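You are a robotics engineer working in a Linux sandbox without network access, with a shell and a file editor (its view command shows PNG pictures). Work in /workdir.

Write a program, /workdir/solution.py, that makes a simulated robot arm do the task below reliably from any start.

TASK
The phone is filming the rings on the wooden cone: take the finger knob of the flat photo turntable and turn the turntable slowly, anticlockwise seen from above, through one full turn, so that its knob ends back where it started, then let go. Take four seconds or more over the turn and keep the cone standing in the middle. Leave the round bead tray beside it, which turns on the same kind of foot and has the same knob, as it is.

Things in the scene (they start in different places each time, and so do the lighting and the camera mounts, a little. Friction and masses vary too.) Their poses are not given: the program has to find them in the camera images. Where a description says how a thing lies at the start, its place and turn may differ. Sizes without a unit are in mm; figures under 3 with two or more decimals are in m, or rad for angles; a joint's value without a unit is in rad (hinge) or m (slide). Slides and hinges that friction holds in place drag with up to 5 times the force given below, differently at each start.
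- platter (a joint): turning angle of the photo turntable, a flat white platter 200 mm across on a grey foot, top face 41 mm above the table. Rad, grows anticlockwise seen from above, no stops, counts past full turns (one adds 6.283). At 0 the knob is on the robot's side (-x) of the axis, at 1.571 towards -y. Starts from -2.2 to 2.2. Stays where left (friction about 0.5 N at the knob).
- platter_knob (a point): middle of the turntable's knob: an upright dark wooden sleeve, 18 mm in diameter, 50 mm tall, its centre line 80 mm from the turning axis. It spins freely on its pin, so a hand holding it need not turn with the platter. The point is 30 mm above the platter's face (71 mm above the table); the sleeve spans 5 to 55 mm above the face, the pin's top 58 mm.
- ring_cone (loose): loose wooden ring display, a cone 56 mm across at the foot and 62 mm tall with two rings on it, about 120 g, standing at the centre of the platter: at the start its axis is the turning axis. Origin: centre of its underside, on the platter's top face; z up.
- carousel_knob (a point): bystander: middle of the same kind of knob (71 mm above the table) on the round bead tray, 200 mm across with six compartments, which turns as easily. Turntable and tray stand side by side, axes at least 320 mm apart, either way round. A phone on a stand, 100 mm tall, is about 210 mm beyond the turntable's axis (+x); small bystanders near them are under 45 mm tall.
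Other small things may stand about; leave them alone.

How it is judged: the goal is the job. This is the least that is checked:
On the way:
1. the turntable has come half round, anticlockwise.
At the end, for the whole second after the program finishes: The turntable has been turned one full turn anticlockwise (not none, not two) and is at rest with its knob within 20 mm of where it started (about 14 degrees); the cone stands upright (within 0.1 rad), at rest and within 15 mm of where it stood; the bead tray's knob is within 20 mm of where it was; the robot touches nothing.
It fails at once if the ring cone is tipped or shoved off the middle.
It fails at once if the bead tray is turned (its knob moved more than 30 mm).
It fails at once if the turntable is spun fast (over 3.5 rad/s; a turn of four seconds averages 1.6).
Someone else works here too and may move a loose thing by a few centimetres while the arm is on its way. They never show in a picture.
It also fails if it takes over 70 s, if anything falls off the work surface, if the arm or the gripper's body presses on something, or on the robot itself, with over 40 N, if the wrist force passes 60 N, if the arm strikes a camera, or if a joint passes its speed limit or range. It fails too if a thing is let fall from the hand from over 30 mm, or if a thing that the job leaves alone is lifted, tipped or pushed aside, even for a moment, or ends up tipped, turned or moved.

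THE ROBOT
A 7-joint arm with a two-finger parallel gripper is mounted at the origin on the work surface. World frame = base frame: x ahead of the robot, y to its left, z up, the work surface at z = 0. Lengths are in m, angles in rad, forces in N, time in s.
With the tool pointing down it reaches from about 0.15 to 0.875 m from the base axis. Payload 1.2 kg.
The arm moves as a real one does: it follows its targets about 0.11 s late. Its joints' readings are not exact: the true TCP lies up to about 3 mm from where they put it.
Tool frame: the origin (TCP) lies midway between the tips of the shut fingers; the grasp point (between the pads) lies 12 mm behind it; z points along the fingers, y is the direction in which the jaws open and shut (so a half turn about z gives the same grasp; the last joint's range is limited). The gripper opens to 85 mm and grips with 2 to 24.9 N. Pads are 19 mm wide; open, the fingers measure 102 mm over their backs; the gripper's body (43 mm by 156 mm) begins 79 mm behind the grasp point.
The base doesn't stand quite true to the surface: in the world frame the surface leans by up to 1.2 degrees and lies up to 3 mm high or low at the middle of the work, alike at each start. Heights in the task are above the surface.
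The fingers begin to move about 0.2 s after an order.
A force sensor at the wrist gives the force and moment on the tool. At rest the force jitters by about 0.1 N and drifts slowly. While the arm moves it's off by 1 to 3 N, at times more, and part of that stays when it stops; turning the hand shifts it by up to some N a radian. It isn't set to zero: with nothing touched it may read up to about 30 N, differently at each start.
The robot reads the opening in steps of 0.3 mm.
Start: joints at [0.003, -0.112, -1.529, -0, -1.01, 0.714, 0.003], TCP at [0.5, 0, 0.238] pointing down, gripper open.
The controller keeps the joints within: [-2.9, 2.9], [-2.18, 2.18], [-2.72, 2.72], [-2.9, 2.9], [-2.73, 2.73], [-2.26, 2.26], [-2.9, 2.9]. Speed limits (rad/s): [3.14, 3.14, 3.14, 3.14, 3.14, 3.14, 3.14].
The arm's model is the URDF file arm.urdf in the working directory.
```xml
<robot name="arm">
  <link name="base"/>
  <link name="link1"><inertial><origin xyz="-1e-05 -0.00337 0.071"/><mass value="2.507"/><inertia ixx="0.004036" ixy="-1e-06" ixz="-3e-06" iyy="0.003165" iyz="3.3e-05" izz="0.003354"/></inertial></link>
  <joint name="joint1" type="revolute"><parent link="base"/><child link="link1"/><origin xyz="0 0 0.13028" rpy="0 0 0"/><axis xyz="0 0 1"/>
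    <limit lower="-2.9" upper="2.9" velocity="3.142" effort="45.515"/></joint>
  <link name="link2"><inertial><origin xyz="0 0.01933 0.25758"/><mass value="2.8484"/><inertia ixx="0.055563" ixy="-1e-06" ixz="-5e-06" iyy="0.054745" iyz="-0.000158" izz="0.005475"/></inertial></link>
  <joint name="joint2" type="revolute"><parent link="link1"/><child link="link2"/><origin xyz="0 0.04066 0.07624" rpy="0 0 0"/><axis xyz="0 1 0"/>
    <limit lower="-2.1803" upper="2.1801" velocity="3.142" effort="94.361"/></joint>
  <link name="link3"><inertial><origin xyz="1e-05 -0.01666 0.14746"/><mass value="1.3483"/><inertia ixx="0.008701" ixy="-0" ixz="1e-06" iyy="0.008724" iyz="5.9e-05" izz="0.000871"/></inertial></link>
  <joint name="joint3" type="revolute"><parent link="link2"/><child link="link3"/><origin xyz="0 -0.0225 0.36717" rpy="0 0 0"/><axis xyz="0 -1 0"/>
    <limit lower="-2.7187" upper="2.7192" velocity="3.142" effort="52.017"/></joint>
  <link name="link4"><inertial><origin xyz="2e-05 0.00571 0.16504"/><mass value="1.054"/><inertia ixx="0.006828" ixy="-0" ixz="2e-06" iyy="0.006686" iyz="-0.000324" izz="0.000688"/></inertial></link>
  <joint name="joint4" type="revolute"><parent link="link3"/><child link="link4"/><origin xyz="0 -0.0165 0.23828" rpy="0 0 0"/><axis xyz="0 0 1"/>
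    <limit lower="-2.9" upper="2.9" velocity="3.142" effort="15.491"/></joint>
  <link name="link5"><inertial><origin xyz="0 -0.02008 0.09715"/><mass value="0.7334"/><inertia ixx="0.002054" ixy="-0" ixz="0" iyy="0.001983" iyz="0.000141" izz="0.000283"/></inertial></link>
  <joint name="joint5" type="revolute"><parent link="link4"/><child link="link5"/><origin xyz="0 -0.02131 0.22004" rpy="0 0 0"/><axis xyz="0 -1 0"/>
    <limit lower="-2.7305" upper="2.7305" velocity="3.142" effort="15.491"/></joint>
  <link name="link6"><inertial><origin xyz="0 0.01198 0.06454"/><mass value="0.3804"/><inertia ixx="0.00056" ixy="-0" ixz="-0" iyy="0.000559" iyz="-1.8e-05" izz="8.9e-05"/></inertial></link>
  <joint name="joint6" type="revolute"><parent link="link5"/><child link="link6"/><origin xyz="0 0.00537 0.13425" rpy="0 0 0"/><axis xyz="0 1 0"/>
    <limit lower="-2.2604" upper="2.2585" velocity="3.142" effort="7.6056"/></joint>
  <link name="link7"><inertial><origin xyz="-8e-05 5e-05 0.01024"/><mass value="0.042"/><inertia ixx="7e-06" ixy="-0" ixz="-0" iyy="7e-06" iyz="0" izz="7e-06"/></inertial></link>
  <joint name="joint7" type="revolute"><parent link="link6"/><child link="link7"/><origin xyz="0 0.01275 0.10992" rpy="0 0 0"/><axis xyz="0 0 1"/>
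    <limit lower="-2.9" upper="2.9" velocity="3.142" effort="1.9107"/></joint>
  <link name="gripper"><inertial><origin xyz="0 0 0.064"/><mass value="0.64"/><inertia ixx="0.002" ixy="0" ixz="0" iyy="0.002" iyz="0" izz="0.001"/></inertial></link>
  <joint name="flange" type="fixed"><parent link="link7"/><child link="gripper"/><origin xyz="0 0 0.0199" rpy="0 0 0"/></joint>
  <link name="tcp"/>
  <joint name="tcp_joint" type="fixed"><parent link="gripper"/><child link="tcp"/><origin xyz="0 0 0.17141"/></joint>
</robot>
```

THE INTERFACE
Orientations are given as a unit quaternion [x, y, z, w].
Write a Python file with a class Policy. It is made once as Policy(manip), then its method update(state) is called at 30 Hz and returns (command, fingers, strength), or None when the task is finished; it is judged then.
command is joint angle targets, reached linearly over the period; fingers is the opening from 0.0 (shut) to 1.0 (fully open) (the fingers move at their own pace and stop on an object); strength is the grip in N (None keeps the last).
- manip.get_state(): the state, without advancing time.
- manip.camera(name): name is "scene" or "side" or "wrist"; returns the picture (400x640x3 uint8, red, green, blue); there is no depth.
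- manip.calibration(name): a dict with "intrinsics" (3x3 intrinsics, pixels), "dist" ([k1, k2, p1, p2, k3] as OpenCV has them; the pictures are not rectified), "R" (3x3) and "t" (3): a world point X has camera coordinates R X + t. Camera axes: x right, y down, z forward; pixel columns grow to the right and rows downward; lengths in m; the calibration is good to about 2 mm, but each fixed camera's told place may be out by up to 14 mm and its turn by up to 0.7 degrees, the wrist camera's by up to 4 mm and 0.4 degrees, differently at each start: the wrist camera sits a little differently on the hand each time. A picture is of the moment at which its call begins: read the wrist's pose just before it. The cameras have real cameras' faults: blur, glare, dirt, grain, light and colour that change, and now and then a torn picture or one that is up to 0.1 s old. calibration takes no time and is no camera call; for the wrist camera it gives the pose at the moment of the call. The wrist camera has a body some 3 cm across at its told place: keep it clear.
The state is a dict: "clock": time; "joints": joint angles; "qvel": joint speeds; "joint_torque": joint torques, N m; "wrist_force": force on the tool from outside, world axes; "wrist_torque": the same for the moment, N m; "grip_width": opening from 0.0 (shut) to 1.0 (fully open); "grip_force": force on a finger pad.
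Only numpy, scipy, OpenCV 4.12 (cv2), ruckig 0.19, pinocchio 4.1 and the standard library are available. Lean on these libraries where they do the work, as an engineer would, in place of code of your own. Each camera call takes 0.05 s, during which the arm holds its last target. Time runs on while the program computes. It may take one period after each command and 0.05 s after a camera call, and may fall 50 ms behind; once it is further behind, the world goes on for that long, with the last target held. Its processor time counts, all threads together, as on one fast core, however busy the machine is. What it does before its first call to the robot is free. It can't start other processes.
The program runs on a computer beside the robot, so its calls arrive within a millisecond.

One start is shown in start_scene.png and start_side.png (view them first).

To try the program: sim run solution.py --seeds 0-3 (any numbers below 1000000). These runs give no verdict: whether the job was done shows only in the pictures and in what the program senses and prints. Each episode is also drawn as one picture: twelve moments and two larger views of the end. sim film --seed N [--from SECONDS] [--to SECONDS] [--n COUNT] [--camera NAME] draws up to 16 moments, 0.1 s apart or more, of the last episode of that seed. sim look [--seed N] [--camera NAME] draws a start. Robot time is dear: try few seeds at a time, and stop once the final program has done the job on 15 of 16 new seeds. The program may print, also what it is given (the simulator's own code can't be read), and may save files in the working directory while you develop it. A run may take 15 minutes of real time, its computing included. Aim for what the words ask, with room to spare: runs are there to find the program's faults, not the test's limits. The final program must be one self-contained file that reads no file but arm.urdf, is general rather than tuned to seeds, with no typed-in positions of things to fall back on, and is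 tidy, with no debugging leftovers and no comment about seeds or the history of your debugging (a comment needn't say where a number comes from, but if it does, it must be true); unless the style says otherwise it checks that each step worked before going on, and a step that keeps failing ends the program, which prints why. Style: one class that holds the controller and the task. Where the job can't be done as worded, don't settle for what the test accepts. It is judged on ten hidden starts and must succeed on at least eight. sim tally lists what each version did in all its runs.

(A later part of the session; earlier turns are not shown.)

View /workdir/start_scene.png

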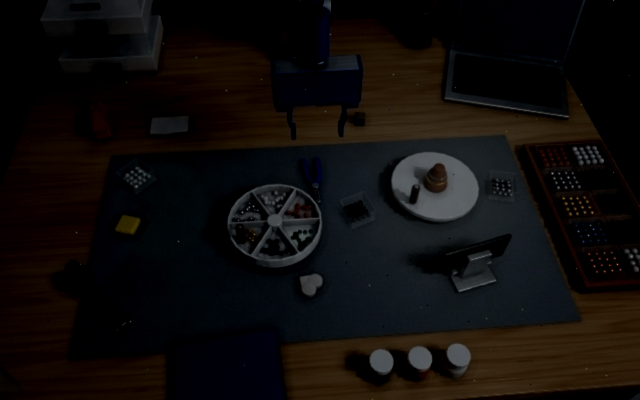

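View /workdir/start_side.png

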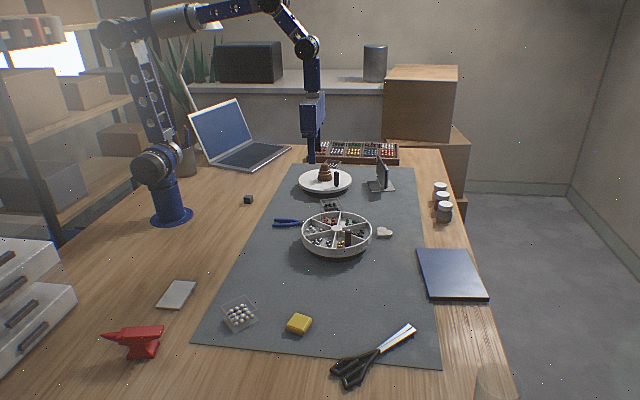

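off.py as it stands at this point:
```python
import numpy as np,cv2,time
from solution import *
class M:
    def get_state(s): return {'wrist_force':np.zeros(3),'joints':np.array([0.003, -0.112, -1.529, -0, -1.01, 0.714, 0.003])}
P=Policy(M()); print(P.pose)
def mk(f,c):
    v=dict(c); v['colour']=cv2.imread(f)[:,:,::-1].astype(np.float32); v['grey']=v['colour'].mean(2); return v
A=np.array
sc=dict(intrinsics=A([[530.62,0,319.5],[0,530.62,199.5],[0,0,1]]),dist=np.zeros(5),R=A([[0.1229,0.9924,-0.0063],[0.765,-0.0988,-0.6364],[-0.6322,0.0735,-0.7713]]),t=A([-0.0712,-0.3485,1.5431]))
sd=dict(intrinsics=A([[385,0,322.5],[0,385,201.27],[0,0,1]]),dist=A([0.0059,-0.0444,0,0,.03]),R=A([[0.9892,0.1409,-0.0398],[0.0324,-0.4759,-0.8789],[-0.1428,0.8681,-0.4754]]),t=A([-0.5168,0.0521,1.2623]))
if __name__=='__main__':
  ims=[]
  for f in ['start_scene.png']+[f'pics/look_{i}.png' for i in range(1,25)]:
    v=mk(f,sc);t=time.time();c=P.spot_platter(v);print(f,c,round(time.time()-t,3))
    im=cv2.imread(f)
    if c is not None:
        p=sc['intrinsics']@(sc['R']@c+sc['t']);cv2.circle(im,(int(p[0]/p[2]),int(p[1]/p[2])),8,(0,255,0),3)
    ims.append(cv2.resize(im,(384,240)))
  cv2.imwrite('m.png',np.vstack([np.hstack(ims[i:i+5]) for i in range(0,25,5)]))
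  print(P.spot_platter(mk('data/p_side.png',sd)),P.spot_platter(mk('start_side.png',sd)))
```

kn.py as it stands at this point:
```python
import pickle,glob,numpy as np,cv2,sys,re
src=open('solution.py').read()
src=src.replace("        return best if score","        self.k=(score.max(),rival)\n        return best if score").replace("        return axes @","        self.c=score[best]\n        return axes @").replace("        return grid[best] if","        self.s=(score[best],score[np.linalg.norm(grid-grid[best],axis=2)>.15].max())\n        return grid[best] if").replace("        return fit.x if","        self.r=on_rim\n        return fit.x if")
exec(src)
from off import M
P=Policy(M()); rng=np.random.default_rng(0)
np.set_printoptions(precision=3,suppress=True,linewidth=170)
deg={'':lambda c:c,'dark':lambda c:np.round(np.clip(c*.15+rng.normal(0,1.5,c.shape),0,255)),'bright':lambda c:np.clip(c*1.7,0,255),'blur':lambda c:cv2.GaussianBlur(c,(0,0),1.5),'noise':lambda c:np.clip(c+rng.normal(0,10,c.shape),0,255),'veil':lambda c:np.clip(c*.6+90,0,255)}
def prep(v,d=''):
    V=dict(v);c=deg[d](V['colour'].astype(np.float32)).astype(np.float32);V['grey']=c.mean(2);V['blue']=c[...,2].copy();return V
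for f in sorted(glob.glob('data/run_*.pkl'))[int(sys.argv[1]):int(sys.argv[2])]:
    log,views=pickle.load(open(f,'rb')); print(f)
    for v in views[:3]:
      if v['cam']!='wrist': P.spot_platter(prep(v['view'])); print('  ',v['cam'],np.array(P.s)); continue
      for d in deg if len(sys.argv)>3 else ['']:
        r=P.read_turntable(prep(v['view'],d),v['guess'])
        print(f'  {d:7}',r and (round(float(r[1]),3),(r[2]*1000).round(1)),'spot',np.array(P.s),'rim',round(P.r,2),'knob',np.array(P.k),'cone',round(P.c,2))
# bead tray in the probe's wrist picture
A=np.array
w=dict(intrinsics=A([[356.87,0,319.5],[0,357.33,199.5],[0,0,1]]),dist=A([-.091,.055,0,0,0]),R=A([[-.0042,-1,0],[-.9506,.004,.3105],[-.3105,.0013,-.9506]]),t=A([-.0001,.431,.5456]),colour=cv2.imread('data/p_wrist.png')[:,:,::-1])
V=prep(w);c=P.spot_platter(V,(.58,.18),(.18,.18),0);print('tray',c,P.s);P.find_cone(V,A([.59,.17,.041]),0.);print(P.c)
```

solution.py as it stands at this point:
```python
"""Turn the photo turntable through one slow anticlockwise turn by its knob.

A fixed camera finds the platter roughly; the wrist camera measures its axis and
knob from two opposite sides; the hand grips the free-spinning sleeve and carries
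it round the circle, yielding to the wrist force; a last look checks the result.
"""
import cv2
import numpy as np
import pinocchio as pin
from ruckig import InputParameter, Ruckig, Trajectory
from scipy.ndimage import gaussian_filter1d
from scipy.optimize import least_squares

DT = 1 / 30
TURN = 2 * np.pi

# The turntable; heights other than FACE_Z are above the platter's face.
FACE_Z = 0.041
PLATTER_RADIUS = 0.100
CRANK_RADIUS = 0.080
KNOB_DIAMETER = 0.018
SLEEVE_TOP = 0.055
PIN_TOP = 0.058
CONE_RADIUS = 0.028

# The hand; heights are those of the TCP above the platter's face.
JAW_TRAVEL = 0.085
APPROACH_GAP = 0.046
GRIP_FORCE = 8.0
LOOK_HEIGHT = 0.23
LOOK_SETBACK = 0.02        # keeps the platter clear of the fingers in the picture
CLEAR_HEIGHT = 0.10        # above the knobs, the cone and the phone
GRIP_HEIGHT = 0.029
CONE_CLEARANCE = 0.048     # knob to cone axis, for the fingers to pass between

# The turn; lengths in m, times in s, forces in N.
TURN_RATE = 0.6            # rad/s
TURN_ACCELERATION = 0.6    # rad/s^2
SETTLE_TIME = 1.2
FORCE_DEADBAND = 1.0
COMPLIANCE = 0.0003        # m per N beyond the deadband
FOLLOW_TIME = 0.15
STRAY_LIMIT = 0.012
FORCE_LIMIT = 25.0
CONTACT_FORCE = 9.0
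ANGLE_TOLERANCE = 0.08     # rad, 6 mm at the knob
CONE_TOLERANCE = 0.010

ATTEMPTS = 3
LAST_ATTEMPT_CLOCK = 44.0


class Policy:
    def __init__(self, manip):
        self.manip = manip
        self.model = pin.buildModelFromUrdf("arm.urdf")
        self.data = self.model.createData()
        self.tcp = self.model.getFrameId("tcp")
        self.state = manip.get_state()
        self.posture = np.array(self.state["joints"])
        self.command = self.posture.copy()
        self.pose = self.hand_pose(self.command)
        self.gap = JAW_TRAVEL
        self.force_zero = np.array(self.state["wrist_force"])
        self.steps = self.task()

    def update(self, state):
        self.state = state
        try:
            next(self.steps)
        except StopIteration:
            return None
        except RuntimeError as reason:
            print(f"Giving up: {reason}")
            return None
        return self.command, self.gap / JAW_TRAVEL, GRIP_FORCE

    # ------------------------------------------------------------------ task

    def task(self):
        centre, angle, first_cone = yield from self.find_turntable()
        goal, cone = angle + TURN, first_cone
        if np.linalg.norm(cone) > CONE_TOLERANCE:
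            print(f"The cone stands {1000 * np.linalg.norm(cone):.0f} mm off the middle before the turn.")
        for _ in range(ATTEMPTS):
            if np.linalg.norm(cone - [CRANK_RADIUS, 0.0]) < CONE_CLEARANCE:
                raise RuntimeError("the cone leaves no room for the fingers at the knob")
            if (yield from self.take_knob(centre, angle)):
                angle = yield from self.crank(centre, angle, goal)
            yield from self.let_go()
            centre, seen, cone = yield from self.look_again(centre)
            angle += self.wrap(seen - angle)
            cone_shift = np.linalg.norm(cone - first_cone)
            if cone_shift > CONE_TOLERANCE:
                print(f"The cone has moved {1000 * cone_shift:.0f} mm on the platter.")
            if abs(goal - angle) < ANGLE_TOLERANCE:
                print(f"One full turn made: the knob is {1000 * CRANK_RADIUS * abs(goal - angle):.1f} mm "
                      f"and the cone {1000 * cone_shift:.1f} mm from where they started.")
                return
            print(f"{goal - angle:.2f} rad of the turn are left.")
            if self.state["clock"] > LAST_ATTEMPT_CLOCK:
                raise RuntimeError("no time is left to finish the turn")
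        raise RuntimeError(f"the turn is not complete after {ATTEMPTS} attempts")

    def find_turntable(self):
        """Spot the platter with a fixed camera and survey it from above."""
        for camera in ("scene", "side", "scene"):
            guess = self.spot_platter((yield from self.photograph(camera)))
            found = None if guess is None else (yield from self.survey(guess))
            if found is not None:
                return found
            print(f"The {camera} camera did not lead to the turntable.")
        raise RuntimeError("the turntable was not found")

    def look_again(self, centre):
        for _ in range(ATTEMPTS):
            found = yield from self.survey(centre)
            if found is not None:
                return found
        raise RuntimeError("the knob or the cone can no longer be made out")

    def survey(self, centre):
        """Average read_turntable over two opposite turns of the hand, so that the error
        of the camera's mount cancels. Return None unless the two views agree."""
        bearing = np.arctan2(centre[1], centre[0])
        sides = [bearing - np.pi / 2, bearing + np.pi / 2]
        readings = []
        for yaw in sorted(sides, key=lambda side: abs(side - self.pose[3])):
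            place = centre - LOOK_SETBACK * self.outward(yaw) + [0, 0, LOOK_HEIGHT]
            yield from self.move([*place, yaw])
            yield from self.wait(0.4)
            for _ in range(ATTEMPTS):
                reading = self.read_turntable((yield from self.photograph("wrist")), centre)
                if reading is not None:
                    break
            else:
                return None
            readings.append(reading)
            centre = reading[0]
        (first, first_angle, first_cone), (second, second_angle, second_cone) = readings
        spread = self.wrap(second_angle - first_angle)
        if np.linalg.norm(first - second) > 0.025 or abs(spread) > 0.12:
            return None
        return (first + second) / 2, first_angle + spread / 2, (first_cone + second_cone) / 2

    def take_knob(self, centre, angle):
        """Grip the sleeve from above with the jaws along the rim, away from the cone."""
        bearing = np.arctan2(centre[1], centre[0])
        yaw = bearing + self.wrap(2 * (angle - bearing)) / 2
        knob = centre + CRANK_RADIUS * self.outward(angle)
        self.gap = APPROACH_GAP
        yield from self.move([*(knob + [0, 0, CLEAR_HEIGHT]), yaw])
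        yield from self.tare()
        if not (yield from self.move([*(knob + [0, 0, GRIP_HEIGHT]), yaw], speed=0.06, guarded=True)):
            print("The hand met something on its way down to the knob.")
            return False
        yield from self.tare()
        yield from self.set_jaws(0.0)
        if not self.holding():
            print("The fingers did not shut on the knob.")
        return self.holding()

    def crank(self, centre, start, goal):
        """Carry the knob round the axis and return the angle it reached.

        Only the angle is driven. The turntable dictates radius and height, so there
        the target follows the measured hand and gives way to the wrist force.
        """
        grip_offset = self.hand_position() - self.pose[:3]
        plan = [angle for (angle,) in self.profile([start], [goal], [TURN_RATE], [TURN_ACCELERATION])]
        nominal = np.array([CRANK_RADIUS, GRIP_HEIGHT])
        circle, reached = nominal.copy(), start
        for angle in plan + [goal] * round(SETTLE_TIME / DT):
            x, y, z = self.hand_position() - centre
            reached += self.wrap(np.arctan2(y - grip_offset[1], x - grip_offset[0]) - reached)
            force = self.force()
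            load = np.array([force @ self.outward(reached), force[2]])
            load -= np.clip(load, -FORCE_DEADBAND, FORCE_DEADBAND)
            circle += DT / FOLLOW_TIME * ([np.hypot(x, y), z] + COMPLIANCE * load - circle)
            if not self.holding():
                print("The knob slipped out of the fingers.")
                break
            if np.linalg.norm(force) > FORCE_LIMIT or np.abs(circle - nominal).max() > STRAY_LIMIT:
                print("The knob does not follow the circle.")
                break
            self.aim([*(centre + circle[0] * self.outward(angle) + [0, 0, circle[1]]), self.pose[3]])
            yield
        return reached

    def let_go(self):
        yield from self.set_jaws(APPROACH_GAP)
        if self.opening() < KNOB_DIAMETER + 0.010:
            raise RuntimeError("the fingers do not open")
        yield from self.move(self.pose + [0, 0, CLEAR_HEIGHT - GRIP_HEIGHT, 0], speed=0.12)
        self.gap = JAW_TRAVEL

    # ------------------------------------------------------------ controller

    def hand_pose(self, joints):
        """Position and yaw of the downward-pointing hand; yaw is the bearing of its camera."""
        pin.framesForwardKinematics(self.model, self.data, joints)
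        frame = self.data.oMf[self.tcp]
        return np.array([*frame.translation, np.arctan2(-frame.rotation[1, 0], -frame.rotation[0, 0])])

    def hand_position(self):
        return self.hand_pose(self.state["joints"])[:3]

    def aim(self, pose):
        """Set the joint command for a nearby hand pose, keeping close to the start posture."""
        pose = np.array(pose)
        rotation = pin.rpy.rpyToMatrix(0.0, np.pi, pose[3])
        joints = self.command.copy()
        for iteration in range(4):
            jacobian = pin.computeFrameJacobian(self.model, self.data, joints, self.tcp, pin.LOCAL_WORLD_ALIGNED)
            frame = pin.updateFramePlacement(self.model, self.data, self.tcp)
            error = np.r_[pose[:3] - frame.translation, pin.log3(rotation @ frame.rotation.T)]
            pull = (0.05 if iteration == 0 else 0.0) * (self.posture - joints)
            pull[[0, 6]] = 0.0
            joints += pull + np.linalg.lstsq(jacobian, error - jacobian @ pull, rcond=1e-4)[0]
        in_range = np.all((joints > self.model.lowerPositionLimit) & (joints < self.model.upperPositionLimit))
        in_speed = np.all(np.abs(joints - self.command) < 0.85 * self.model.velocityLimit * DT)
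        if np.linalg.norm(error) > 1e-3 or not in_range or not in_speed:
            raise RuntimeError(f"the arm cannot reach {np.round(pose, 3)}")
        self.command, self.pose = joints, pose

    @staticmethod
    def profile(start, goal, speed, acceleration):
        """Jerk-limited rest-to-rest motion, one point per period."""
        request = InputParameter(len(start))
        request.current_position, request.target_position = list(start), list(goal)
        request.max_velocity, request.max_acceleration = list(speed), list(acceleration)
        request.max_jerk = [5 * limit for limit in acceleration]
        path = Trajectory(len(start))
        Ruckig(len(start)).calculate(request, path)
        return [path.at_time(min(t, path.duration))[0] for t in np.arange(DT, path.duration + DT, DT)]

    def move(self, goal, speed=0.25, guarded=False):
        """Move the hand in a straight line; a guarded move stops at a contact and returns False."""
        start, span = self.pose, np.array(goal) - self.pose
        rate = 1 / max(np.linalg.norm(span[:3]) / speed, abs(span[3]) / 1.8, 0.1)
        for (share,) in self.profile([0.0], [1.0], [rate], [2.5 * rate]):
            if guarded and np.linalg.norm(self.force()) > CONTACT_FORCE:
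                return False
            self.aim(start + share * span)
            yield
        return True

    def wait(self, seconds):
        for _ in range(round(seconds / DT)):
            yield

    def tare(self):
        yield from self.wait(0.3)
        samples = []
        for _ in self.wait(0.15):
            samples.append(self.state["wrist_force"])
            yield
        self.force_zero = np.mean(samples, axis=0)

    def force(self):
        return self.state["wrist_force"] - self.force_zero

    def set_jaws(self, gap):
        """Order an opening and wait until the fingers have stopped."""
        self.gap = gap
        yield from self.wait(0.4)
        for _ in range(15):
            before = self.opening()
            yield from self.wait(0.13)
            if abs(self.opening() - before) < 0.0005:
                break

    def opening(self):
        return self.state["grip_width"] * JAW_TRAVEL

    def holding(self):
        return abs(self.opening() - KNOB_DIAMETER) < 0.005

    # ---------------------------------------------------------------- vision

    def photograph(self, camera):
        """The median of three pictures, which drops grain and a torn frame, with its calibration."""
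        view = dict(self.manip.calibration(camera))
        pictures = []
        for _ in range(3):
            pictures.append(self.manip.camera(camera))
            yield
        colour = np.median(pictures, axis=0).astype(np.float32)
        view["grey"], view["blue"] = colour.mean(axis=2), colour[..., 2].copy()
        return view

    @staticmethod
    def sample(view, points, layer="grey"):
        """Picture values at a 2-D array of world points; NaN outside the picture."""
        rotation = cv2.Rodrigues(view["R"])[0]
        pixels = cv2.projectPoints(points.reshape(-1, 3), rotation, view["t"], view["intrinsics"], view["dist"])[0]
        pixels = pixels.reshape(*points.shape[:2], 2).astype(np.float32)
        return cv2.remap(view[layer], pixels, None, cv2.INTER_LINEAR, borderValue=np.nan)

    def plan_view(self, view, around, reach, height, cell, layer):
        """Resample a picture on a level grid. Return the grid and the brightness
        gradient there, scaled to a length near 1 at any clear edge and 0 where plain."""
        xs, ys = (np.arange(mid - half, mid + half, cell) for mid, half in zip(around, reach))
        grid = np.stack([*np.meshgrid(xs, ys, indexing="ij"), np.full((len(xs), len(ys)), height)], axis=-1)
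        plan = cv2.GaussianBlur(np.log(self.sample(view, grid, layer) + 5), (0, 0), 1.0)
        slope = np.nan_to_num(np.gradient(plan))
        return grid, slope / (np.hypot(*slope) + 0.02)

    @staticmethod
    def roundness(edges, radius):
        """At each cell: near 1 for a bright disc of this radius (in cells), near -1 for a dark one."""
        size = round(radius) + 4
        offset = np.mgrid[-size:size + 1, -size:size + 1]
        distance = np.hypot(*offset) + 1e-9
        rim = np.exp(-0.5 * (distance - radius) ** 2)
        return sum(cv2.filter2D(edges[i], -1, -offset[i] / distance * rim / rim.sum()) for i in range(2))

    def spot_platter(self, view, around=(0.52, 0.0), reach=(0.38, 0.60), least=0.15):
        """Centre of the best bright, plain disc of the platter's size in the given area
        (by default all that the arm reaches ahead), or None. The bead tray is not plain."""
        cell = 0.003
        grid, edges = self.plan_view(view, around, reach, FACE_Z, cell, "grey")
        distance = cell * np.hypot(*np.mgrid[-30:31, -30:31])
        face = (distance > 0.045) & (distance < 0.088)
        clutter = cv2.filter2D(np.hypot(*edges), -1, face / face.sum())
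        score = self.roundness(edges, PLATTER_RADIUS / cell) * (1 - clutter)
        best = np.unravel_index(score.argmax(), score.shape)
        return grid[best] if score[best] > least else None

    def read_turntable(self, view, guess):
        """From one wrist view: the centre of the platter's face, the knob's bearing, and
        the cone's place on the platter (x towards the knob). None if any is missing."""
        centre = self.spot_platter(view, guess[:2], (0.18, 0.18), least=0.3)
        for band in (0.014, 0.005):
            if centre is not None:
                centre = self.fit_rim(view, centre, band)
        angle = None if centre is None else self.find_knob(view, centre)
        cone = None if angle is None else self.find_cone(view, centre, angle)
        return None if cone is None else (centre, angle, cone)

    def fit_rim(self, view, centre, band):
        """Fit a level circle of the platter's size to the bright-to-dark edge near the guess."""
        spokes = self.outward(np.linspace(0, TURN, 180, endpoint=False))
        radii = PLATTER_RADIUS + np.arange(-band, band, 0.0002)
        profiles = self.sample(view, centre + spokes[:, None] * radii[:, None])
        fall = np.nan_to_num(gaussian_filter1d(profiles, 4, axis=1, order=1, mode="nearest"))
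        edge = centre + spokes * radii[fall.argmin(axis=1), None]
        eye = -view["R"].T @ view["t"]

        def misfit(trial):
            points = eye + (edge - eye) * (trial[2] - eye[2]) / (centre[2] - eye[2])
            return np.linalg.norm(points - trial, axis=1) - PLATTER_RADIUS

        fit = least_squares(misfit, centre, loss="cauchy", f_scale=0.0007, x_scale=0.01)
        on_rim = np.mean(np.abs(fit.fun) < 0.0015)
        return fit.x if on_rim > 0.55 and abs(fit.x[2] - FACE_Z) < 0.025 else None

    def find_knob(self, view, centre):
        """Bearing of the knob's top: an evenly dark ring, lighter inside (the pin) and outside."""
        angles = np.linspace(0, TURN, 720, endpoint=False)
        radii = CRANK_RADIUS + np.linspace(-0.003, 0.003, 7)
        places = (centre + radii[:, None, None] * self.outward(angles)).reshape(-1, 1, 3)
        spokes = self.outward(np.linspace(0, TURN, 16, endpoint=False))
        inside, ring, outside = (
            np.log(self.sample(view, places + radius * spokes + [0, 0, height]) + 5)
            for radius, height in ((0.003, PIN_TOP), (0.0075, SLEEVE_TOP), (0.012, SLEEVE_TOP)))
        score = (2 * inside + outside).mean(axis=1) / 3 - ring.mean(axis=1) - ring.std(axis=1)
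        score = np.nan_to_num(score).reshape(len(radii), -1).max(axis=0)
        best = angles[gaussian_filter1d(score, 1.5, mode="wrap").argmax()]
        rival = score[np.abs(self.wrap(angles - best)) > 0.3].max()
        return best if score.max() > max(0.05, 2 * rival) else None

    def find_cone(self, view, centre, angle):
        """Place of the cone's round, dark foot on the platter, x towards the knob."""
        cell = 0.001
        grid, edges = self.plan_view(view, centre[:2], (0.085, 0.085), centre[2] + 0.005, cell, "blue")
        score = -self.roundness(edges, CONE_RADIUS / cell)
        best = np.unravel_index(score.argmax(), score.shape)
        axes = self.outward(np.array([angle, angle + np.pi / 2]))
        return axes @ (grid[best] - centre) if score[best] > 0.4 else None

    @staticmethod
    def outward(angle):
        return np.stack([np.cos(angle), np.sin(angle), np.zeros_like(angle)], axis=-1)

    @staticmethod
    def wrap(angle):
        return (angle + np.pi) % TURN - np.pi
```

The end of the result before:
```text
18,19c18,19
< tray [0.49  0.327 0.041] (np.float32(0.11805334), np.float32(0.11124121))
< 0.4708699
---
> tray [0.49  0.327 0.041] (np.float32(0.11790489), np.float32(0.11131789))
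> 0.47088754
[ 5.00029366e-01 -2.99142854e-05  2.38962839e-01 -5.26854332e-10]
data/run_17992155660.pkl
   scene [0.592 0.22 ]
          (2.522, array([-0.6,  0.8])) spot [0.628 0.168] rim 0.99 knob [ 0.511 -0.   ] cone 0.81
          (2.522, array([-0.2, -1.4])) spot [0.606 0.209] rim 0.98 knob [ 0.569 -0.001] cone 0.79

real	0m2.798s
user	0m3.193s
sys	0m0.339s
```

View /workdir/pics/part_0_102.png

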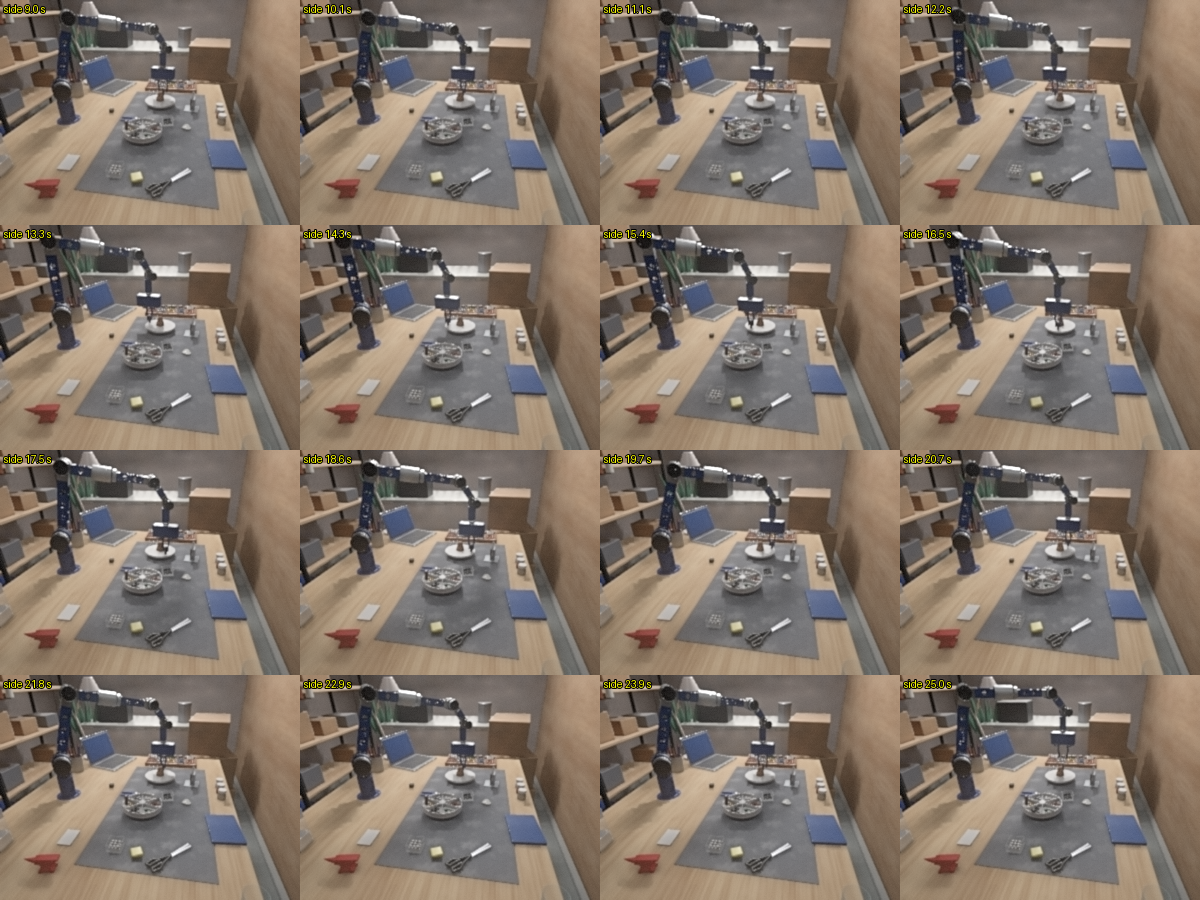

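```bash
cd /workdir; sim run solution.py --seeds 200-203 | grep -v drawn
```

```text
seed 200: ran (31.47 s, 0.12 s of it while the program computed)
  peaks (forces smoothed over 0.04 s; joint_speed as a share of its limit): {'wrist_N': 4.17, 'joint_speed': 0.64}
  printed:
    One full turn made: the knob is 0.3 mm and the cone 0.0 mm from where they started.
seed 201: ran (31.73 s, 0.25 s of it while the program computed)
  peaks (forces smoothed over 0.04 s; joint_speed as a share of its limit): {'wrist_N': 4.63, 'joint_speed': 0.59}
  printed:
    One full turn made: the knob is 0.3 mm and the cone 0.7 mm from where they started.
seed 202: ran (31.68 s, 0.3 s of it while the program computed)
  peaks (forces smoothed over 0.04 s; joint_speed as a share of its limit): {'wrist_N': 4.33, 'joint_speed': 0.63}
  printed:
    One full turn made: the knob is 0.7 mm and the cone 0.0 mm from where they started.
seed 203: ran (34.44 s, 0.33 s of it while the program computed)
  peaks (forces smoothed over 0.04 s; joint_speed as a share of its limit): {'wrist_N': 4.38, 'joint_speed': 0.65}
  printed:
    The scene camera did not lead to the turntable.
    One full turn made: the knob is 1.0 mm and the cone 0.0 mm from where they started.
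4 run
```

```bash
cd /workdir; cat solution.py devtail.py > dev.py; cat >> dev.py <<'E'
    def task(s):
        yield from s.find_turntable()
E
sim run dev.py --seeds 203; cat > v.py <<'E'
import pickle,glob,numpy as np,cv2
log,views=pickle.load(open(sorted(glob.glob('data/run_*.pkl'))[-1],'rb'))
ims=[v['view']['colour'].astype(np.uint8)[:,:,::-1] for v in views][:6]
ims+=[ims[0]*0]*(6-len(ims))
print([(v['cam'],v.get('guess')) for v in views])
cv2.imwrite('m.png',np.vstack([np.hstack(ims[i:i+3]) for i in (0,3)]))
E
python3 v.py; python3 kn.py -1 99
```

View /workdir/m.png

```text
seed 203: ran (9.95 s, 0.1 s of it while the program computed)
  peaks (forces smoothed over 0.04 s; joint_speed as a share of its limit): {'wrist_N': 1.04, 'joint_speed': 0.65}
  printed:
    2.3 read None
    2.6 read None
    2.8 read None
    The scene camera did not lead to the turntable.
    5.5 read (array([0.4936, 0.2836, 0.0304]), np.float64(1.0471975511965976), array([ 0., -0.]))
    8.6 read (array([0.4969, 0.28  , 0.0311]), np.float64(1.0471975511965976), array([-0.0004, -0.0014]))
    data/run_17992164553.pkl
seed 203 drawn, picture: /workdir/pics/film_19_203.png
1 run
[('scene', None), ('wrist', array([0.314, 0.051, 0.041])), ('wrist', array([0.314, 0.051, 0.041])), ('wrist', array([0.314, 0.051, 0.041])), ('side', None), ('wrist', array([0.503, 0.291, 0.041])), ('wrist', array([0.4935853 , 0.28358957, 0.03041998]))]
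[ 5.00029366e-01 -2.99142854e-05  2.38962839e-01 -5.26854332e-10]
data/run_17992164553.pkl
   scene [0.183 0.181]
Traceback (most recent call last):
  File "/workdir/kn.py", line 17, in <module>
    print(f'  {d:7}',r and (round(float(r[1]),3),(r[2]*1000).round(1)),'spot',np.array(P.s),'rim',round(P.r,2),'knob',np.array(P.k),'cone',round(P.c,2))
                                                                                                        ^^^
AttributeError: 'Policy' object has no attribute 'r'
```

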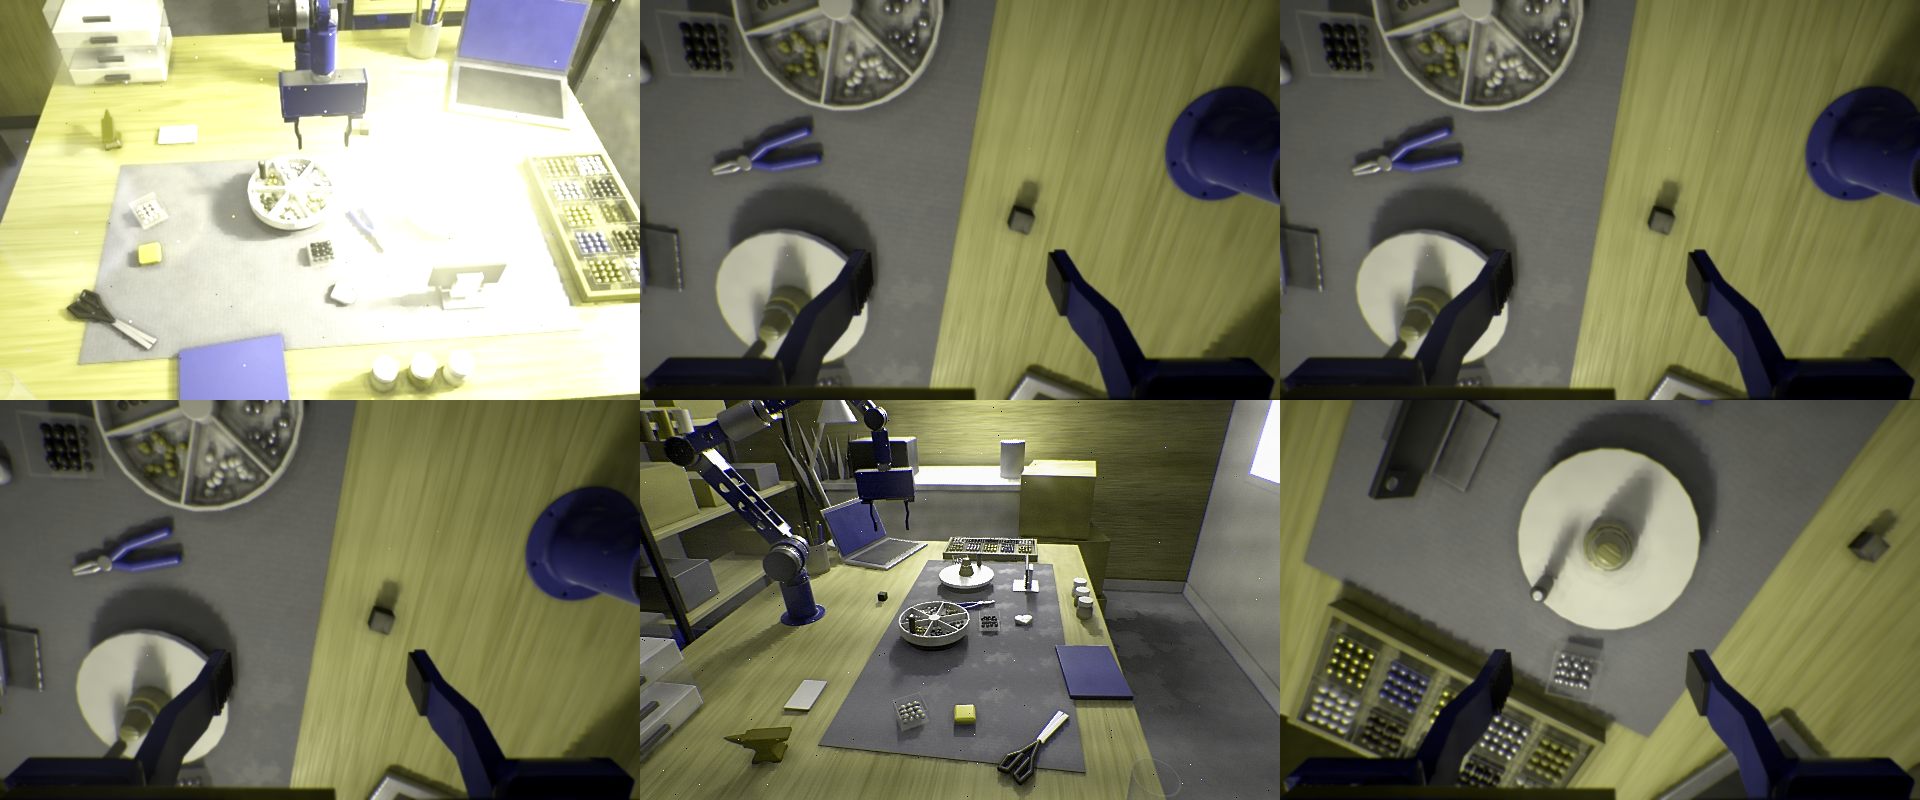

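```bash
cd /workdir; python3 - <<'E'
s=open('solution.py').read()
def cut(a,b,new):
    global s
    i=s.index(a); j=s.index(b,i); s=s[:i]+new+s[j:]
def rep(a,b):
    global s
    assert s.count(a)==1,a
    s=s.replace(a,b)
cut('    def find_turntable','    def look_again','''    def find_turntable(self):
        """Spot the platter with every camera, as glare can blind one, and survey the
        convincing matches from above, the best first."""
        for _ in range(2):
            matches = []
            for camera in ("scene", "side", "wrist"):
                score, guess = self.spot_platter((yield from self.photograph(camera)))
                if score > PLATTER_SCORE:
                    matches.append((score, camera, guess))
            for _, camera, guess in sorted(matches, reverse=True):
                found = yield from self.survey(guess)
                if found is not None:
                    return found
                print(f"The {camera} camera did not lead to the turntable.")
        raise RuntimeError("the turntable was not found")

''')
rep(", reach=(0.38, 0.60), least=0.15):",", reach=(0.34, 0.55)):")
rep('''"""Centre of the best bright, plain disc of the platter's size in the given area
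        (by default all that the arm reaches ahead), or None. The bead tray is not plain."""''','''"""Score (up to 1) and centre of the best bright, plain disc of the platter's size in
        the given area, by default the table ahead of the arm. The bead tray is not plain."""''')
rep("return grid[best] if score[best] > least else None","return score[best], grid[best]")
rep('''        centre = self.spot_platter(view, guess[:2], (0.18, 0.18), least=0.3)
''','''        score, centre = self.spot_platter(view, guess[:2], (0.18, 0.18))
        if score < PLATTER_SCORE:
            return None
''')
rep("CONE_RADIUS = 0.028\n","CONE_RADIUS = 0.028\nPLATTER_SCORE = 0.28       # least match in a picture that counts as the platter\n")
rep("A fixed camera finds the platter roughly; the wrist camera measures its axis and\nknob from two opposite sides; the hand","The cameras find the platter roughly; the wrist camera measures its axis and knob\nfrom two opposite sides; the hand")
open('solution.py','w').write(s)
E
for s in 3 4 5 6 7 8 9 10 20 21; do sim look --seed $s --camera side; done | head -2; ls pics | grep -i look | head -40
cat > sc.py <<'E'
import pickle,glob,numpy as np,cv2
from off import *
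np.set_printoptions(precision=3,suppress=True)
def prep(V):
    V=dict(V);V['grey']=V['colour'].astype(np.float32).mean(2);return V
for f in sorted(glob.glob('data/run_*.pkl')):
    for v in pickle.load(open(f,'rb'))[1]:
        if v['cam']!='wrist' or f==sorted(glob.glob('data/run_*.pkl'))[-1]: print(f[-9:],v['cam'],*P.spot_platter(prep(v['view'])))
side=[3,4,5,6,7,8,9,10,20,21]
for f in sorted(glob.glob('pics/look_*.png')):
    print(f,'as scene',*P.spot_platter(mk(f,sc)),'as side',*P.spot_platter(mk(f,sd)))
w=dict(intrinsics=A([[356.87,0,319.5],[0,357.33,199.5],[0,0,1]]),dist=A([-.091,.055,0,0,0]),R=A([[-.0042,-1,0],[-.9506,.004,.3105],[-.3105,.0013,-.9506]]),t=A([-.0001,.431,.5456]))
print(P.spot_platter(mk('data/p_wrist.png',w)))
E
python3 sc.py
```

```text
picture: /workdir/pics/look_25.png
picture: /workdir/pics/look_26.png
look_1.png
look_10.png
look_11.png
look_12.png
look_13.png
look_14.png
look_15.png
look_16.png
look_17.png
look_18.png
look_19.png
look_2.png
look_20.png
look_21.png
look_22.png
look_23.png
look_24.png
look_25.png
look_26.png
look_27.png
look_28.png
look_29.png
look_3.png
look_30.png
look_31.png
look_32.png
look_33.png
look_34.png
look_4.png
look_5.png
look_6.png
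look_7.png
look_8.png
look_9.png
[ 5.00029366e-01 -2.99142854e-05  2.38962839e-01 -5.26854332e-10]
55660.pkl scene 0.5922446 [ 0.522 -0.235  0.041]
56875.pkl scene 0.510344 [0.537 0.104 0.041]
56875.pkl side 0.41326922 [0.516 0.092 0.041]
56875.pkl scene 0.49049017 [0.537 0.104 0.041]
57232.pkl scene 0.48225996 [ 0.492 -0.097  0.041]
57233.pkl scene 0.37206542 [ 0.429 -0.199  0.041]
57499.pkl scene 0.6968303 [ 0.543 -0.175  0.041]
58894.pkl scene 0.510344 [0.537 0.104 0.041]
58894.pkl side 0.41326922 [0.516 0.092 0.041]
58894.pkl scene 0.49049017 [0.537 0.104 0.041]
59620.pkl scene 0.6968303 [ 0.543 -0.175  0.041]
59695.pkl scene 0.5922446 [ 0.522 -0.235  0.041]
64553.pkl scene 0.18481036 [0.312 0.05  0.041]
64553.pkl wrist 0.268257 [0.492 0.281 0.041]
64553.pkl wrist 0.26902872 [0.492 0.281 0.041]
64553.pkl wrist 0.27300742 [0.492 0.281 0.041]
64553.pkl side 0.5077953 [0.504 0.29  0.041]
64553.pkl wrist 0.494827 [0.495 0.284 0.041]
64553.pkl wrist 0.4992844 [0.495 0.281 0.041]
pics/look_1.png as scene 0.59011745 [ 0.522 -0.235  0.041] as side 0.3024173 [ 0.243 -0.16   0.041]
pics/look_10.png as scene 0.65535676 [0.54  0.278 0.041] as side 0.23036456 [ 0.687 -0.241  0.041]
pics/look_11.png as scene 0.5588588 [0.531 0.167 0.041] as side 0.26742205 [ 0.732 -0.046  0.041]
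pics/look_12.png as scene 0.6698966 [ 0.435 -0.058  0.041] as side 0.40376446 [0.411 0.044 0.041]
pics/look_13.png as scene 0.5763324 [ 0.45  -0.238  0.041] as side 0.36792445 [ 0.186 -0.043  0.041]
pics/look_14.png as scene 0.7322122 [ 0.522 -0.175  0.041] as side 0.35449332 [ 0.318 -0.148  0.041]
pics/look_15.png as scene 0.5602666 [0.525 0.155 0.041] as side 0.32836124 [ 0.72  -0.037  0.041]
pics/look_16.png as scene 0.51712286 [ 0.543 -0.193  0.041] as side 0.33548933 [ 0.306 -0.181  0.041]
pics/look_17.png as scene 0.5228927 [0.495 0.188 0.041] as side 0.32793367 [0.753 0.305 0.041]
pics/look_18.png as scene 0.5726595 [ 0.579 -0.166  0.041] as side 0.25556308 [ 0.357 -0.229  0.041]
pics/look_19.png as scene 0.64809674 [ 0.465 -0.199  0.041] as side 0.3510912 [ 0.249 -0.055  0.041]
pics/look_2.png as scene 0.6691121 [0.48  0.2   0.041] as side 0.37424403 [0.756 0.047 0.041]
pics/look_20.png as scene 0.37094525 [ 0.426 -0.19   0.041] as side 0.16196267 [0.183 0.257 0.041]
pics/look_21.png as scene 0.5342399 [0.543 0.242 0.041] as side 0.2176157 [0.831 0.191 0.041]
pics/look_22.png as scene 0.63378805 [ 0.465 -0.166  0.041] as side 0.24511404 [ 0.447 -0.385  0.041]
pics/look_23.png as scene 0.5310751 [0.6   0.155 0.041] as side 0.24822295 [ 0.729 -0.157  0.041]
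pics/look_24.png as scene 0.46970335 [ 0.468 -0.229  0.041] as side 0.24511668 [ 0.432 -0.073  0.041]
pics/look_25.png as scene 0.25416848 [ 0.645 -0.034  0.041] as side 0.40088224 [ 0.528 -0.286  0.041]
pics/look_26.png as scene 0.19701456 [ 0.606 -0.28   0.041] as side 0.34690228 [0.597 0.224 0.041]
pics/look_27.png as scene 0.22510727 [0.444 0.221 0.041] as side 0.427869 [ 0.507 -0.187  0.041]
pics/look_28.png as scene 0.2601849 [ 0.474 -0.199  0.041] as side 0.24414109 [0.489 0.086 0.041]
pics/look_29.png as scene 0.20062043 [ 0.618 -0.286  0.041] as side 0.5021433 [ 0.522 -0.097  0.041]
pics/look_3.png as scene 0.6772268 [ 0.504 -0.247  0.041] as side 0.31955907 [ 0.219 -0.136  0.041]
pics/look_30.png as scene 0.20339316 [ 0.456 -0.205  0.041] as side 0.26898882 [0.522 0.056 0.041]
pics/look_31.png as scene 0.18742406 [ 0.456 -0.22   0.041] as side 0.38314596 [ 0.537 -0.184  0.041]
pics/look_32.png as scene 0.20665334 [0.6   0.089 0.041] as side 0.2712489 [0.558 0.23  0.041]
pics/look_33.png as scene 0.19594148 [ 0.489 -0.199  0.041] as side 0.38805997 [ 0.453 -0.208  0.041]
pics/look_34.png as scene 0.16794227 [ 0.477 -0.217  0.041] as side 0.31005442 [0.567 0.173 0.041]
pics/look_4.png as scene 0.5464456 [0.588 0.257 0.041] as side 0.21445918 [0.858 0.077 0.041]
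pics/look_5.png as scene 0.6556916 [ 0.48  -0.133  0.041] as side 0.3391413 [ 0.345 -0.061  0.041]
pics/look_6.png as scene 0.62397754 [0.474 0.134 0.041] as side 0.28219563 [0.654 0.353 0.041]
pics/look_7.png as scene 0.4780404 [ 0.504 -0.082  0.041] as side 0.34466642 [0.342 0.167 0.041]
pics/look_8.png as scene 0.45910272 [0.549 0.131 0.041] as side 0.26660502 [ 0.687 -0.091  0.041]
pics/look_9.png as scene 0.67071116 [ 0.549 -0.166  0.041] as side 0.34801322 [ 0.345 -0.187  0.041]
(np.float32(0.39397734), array([ 0.504, -0.235,  0.041]))
```

```bash
cd /workdir; python3 - <<'E'
s=open('solution.py').read()
s=s.replace("PLATTER_SCORE = 0.28       # least match in a picture that counts as the platter\n","\n# How well a picture must match the platter: to go and look, and to accept it from above.\nROUGH_MATCH = 0.22\nCLOSE_MATCH = 0.30\n")
s=s.replace("score > PLATTER_SCORE","score > ROUGH_MATCH").replace("score < PLATTER_SCORE","score < CLOSE_MATCH")
open('solution.py','w').write(s)
E
grep -n "PLATTER_SCORE" solution.py; sim run solution.py --seeds 300-303 | grep -v drawn
```

```text
seed 300: ran (31.58 s, 0.33 s of it while the program computed)
  peaks (forces smoothed over 0.04 s; joint_speed as a share of its limit): {'wrist_N': 5.25, 'joint_speed': 0.69}
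  printed:
    One full turn made: the knob is 0.0 mm and the cone 0.0 mm from where they started.
seed 301: ran (32.03 s, 0.18 s of it while the program computed)
  peaks (forces smoothed over 0.04 s; joint_speed as a share of its limit): {'wrist_N': 5.21, 'joint_speed': 0.66}
  printed:
    One full turn made: the knob is 0.7 mm and the cone 0.0 mm from where they started.
seed 302: ran (32.4 s, 0.12 s of it while the program computed)
  peaks (forces smoothed over 0.04 s; joint_speed as a share of its limit): {'wrist_N': 5.12, 'joint_speed': 0.61}
  printed:
    One full turn made: the knob is 0.7 mm and the cone 0.0 mm from where they started.
seed 303: ran (31.56 s, 0.21 s of it while the program computed)
  peaks (forces smoothed over 0.04 s; joint_speed as a share of its limit): {'wrist_N': 4.12, 'joint_speed': 0.61}
  printed:
    One full turn made: the knob is 1.0 mm and the cone 0.5 mm from where they started.
4 run
```

```bash
cd /workdir; sim run solution.py --seeds 304-309 | grep -v drawn
```

```text
seed 304: ran (32.26 s, 0.41 s of it while the program computed)
  peaks (forces smoothed over 0.04 s; joint_speed as a share of its limit): {'wrist_N': 5.78, 'joint_speed': 0.59}
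  printed:
    One full turn made: the knob is 0.7 mm and the cone 0.5 mm from where they started.
seed 305: ran (32.66 s, 0.17 s of it while the program computed)
  peaks (forces smoothed over 0.04 s; joint_speed as a share of its limit): {'wrist_N': 6.74, 'joint_speed': 0.61}
  printed:
    One full turn made: the knob is 0.3 mm and the cone 0.5 mm from where they started.
seed 306: ran (31.82 s, 0.24 s of it while the program computed)
  peaks (forces smoothed over 0.04 s; joint_speed as a share of its limit): {'wrist_N': 4.09, 'joint_speed': 0.59}
  printed:
    One full turn made: the knob is 1.4 mm and the cone 0.0 mm from where they started.
seed 307: ran (31.77 s, 0.33 s of it while the program computed)
  peaks (forces smoothed over 0.04 s; joint_speed as a share of its limit): {'wrist_N': 6.52, 'joint_speed': 0.69}
  printed:
    One full turn made: the knob is 0.0 mm and the cone 0.0 mm from where they started.
seed 308: ran (32.45 s, 0.1 s of it while the program computed)
  peaks (forces smoothed over 0.04 s; joint_speed as a share of its limit): {'wrist_N': 5.96, 'joint_speed': 0.65}
  printed:
    One full turn made: the knob is 0.0 mm and the cone 0.0 mm from where they started.
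seed 309: ran (32.27 s, 0.05 s of it while the program computed)
  peaks (forces smoothed over 0.04 s; joint_speed as a share of its limit): {'wrist_N': 5.16, 'joint_speed': 0.71}
  printed:
    One full turn made: the knob is 0.7 mm and the cone 0.0 mm from where they started.
6 run
```

```bash
cd /workdir; sim run solution.py --seeds 310-315 | grep -v drawn; python3 - <<'E'
import cv2,glob,numpy as np
T=[]
for s in range(300,316):
    im=cv2.imread(glob.glob(f'pics/film_*_{s}.png')[0])
    cr=lambda r,c:im[r*225+60:r*225+225,c*300:c*300+300]
    a,m,b=cr(0,0).copy(),cr(1,2),cr(2,3); cv2.putText(a,str(s),(2,14),0,.5,(0,0,255),2)
    T.append(np.hstack([a,m,b]))
cv2.imwrite('m.png',np.vstack([np.hstack(T[i:i+2]) for i in range(0,16,2)]))
E
sim tally
```

View /workdir/m.png

```text
seed 310: ran (32.07 s, 0.35 s of it while the program computed)
  peaks (forces smoothed over 0.04 s; joint_speed as a share of its limit): {'wrist_N': 5.27, 'joint_speed': 0.59}
  printed:
    One full turn made: the knob is 0.3 mm and the cone 0.5 mm from where they started.
seed 311: ran (32.91 s, 0.33 s of it while the program computed)
  peaks (forces smoothed over 0.04 s; joint_speed as a share of its limit): {'wrist_N': 6.37, 'joint_speed': 0.6}
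  printed:
    One full turn made: the knob is 0.0 mm and the cone 0.5 mm from where they started.
seed 312: ran (31.93 s, 0.15 s of it while the program computed)
  peaks (forces smoothed over 0.04 s; joint_speed as a share of its limit): {'wrist_N': 4.63, 'joint_speed': 0.7}
  printed:
    One full turn made: the knob is 0.7 mm and the cone 0.0 mm from where they started.
seed 313: ran (32.25 s, 0.43 s of it while the program computed)
  peaks (forces smoothed over 0.04 s; joint_speed as a share of its limit): {'wrist_N': 5.68, 'joint_speed': 0.7}
  printed:
    One full turn made: the knob is 0.3 mm and the cone 0.5 mm from where they started.
seed 314: ran (31.57 s, 0.16 s of it while the program computed)
  peaks (forces smoothed over 0.04 s; joint_speed as a share of its limit): {'wrist_N': 6.34, 'joint_speed': 0.66}
  printed:
    One full turn made: the knob is 0.3 mm and the cone 0.0 mm from where they started.
seed 315: ran (31.43 s, 0.15 s of it while the program computed)
  peaks (forces smoothed over 0.04 s; joint_speed as a share of its limit): {'wrist_N': 6.67, 'joint_speed': 0.64}
  printed:
    One full turn made: the knob is 0.0 mm and the cone 0.0 mm from where they started.
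6 run
version 1, probe.py: 1 runs, on seeds 1; peak wrist force 0 N, highest fall 0 mm, largest shift of a thing to be left alone 0 mm
version 2, dev.py: 1 runs, on seeds 1; peak wrist force 12 N, highest fall 0 mm, largest shift of a thing to be left alone 0 mm
version 3, dev.py: 4 runs, on seeds 7-8,14,20; peak wrist force 12 N, highest fall 0 mm, largest shift of a thing to be left alone 0 mm
version 4, dev.py: 3 runs, on seeds 1,8,14; peak wrist force 6 N, highest fall 0 mm, largest shift of a thing to be left alone 0 mm
version 5, solution.py: 5 runs, on seeds 8,100-103; peak wrist force 6 N, highest fall 0 mm, largest shift of a thing to be left alone 0 mm
version 6, solution.py: 4 runs, on seeds 200-203; peak wrist force 5 N, highest fall 0 mm, largest shift of a thing to be left alone 0 mm
version 7, dev.py: 1 runs, on seeds 203; peak wrist force 1 N, highest fall 0 mm, largest shift of a thing to be left alone 0 mm
version 8, solution.py as it stands: 16 runs, on seeds 300-315; peak wrist force 7 N, highest fall 0 mm, largest shift of a thing to be left alone 0 mm
```

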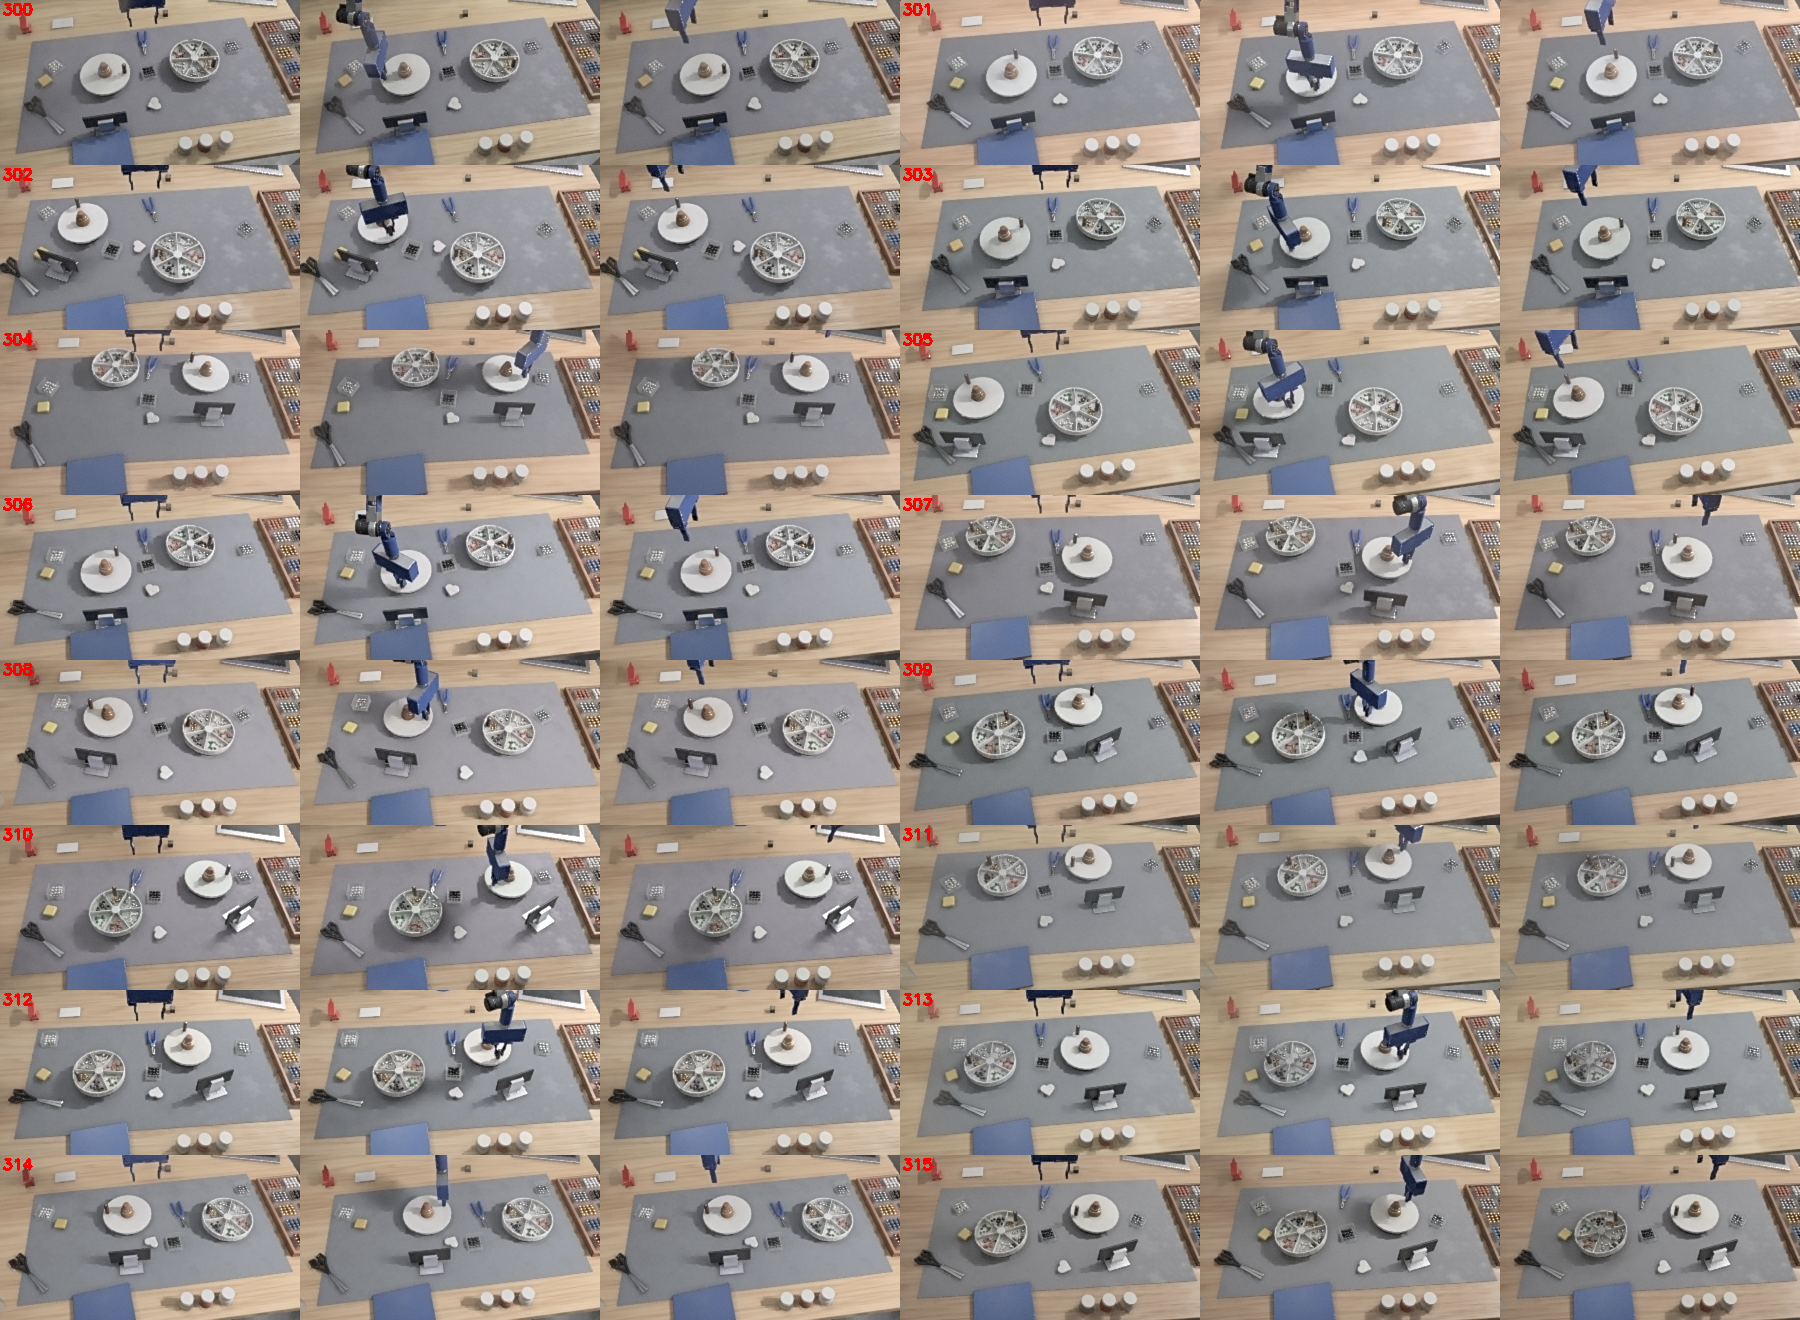

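```bash
cd /workdir; rm -rf data dev.py devtail.py probe.py off.py an.py an2.py kn.py sc.py v.py reach.py before.txt after.txt m.png __pycache__; ls; sim tally solution.py | tail -1
```

```text
arm.urdf
pics
solution.py
start_scene.png
start_side.png
version 8, solution.py as it stands: 16 runs, on seeds 300-315; peak wrist force 7 N, highest fall 0 mm, largest shift of a thing to be left alone 0 mm
```

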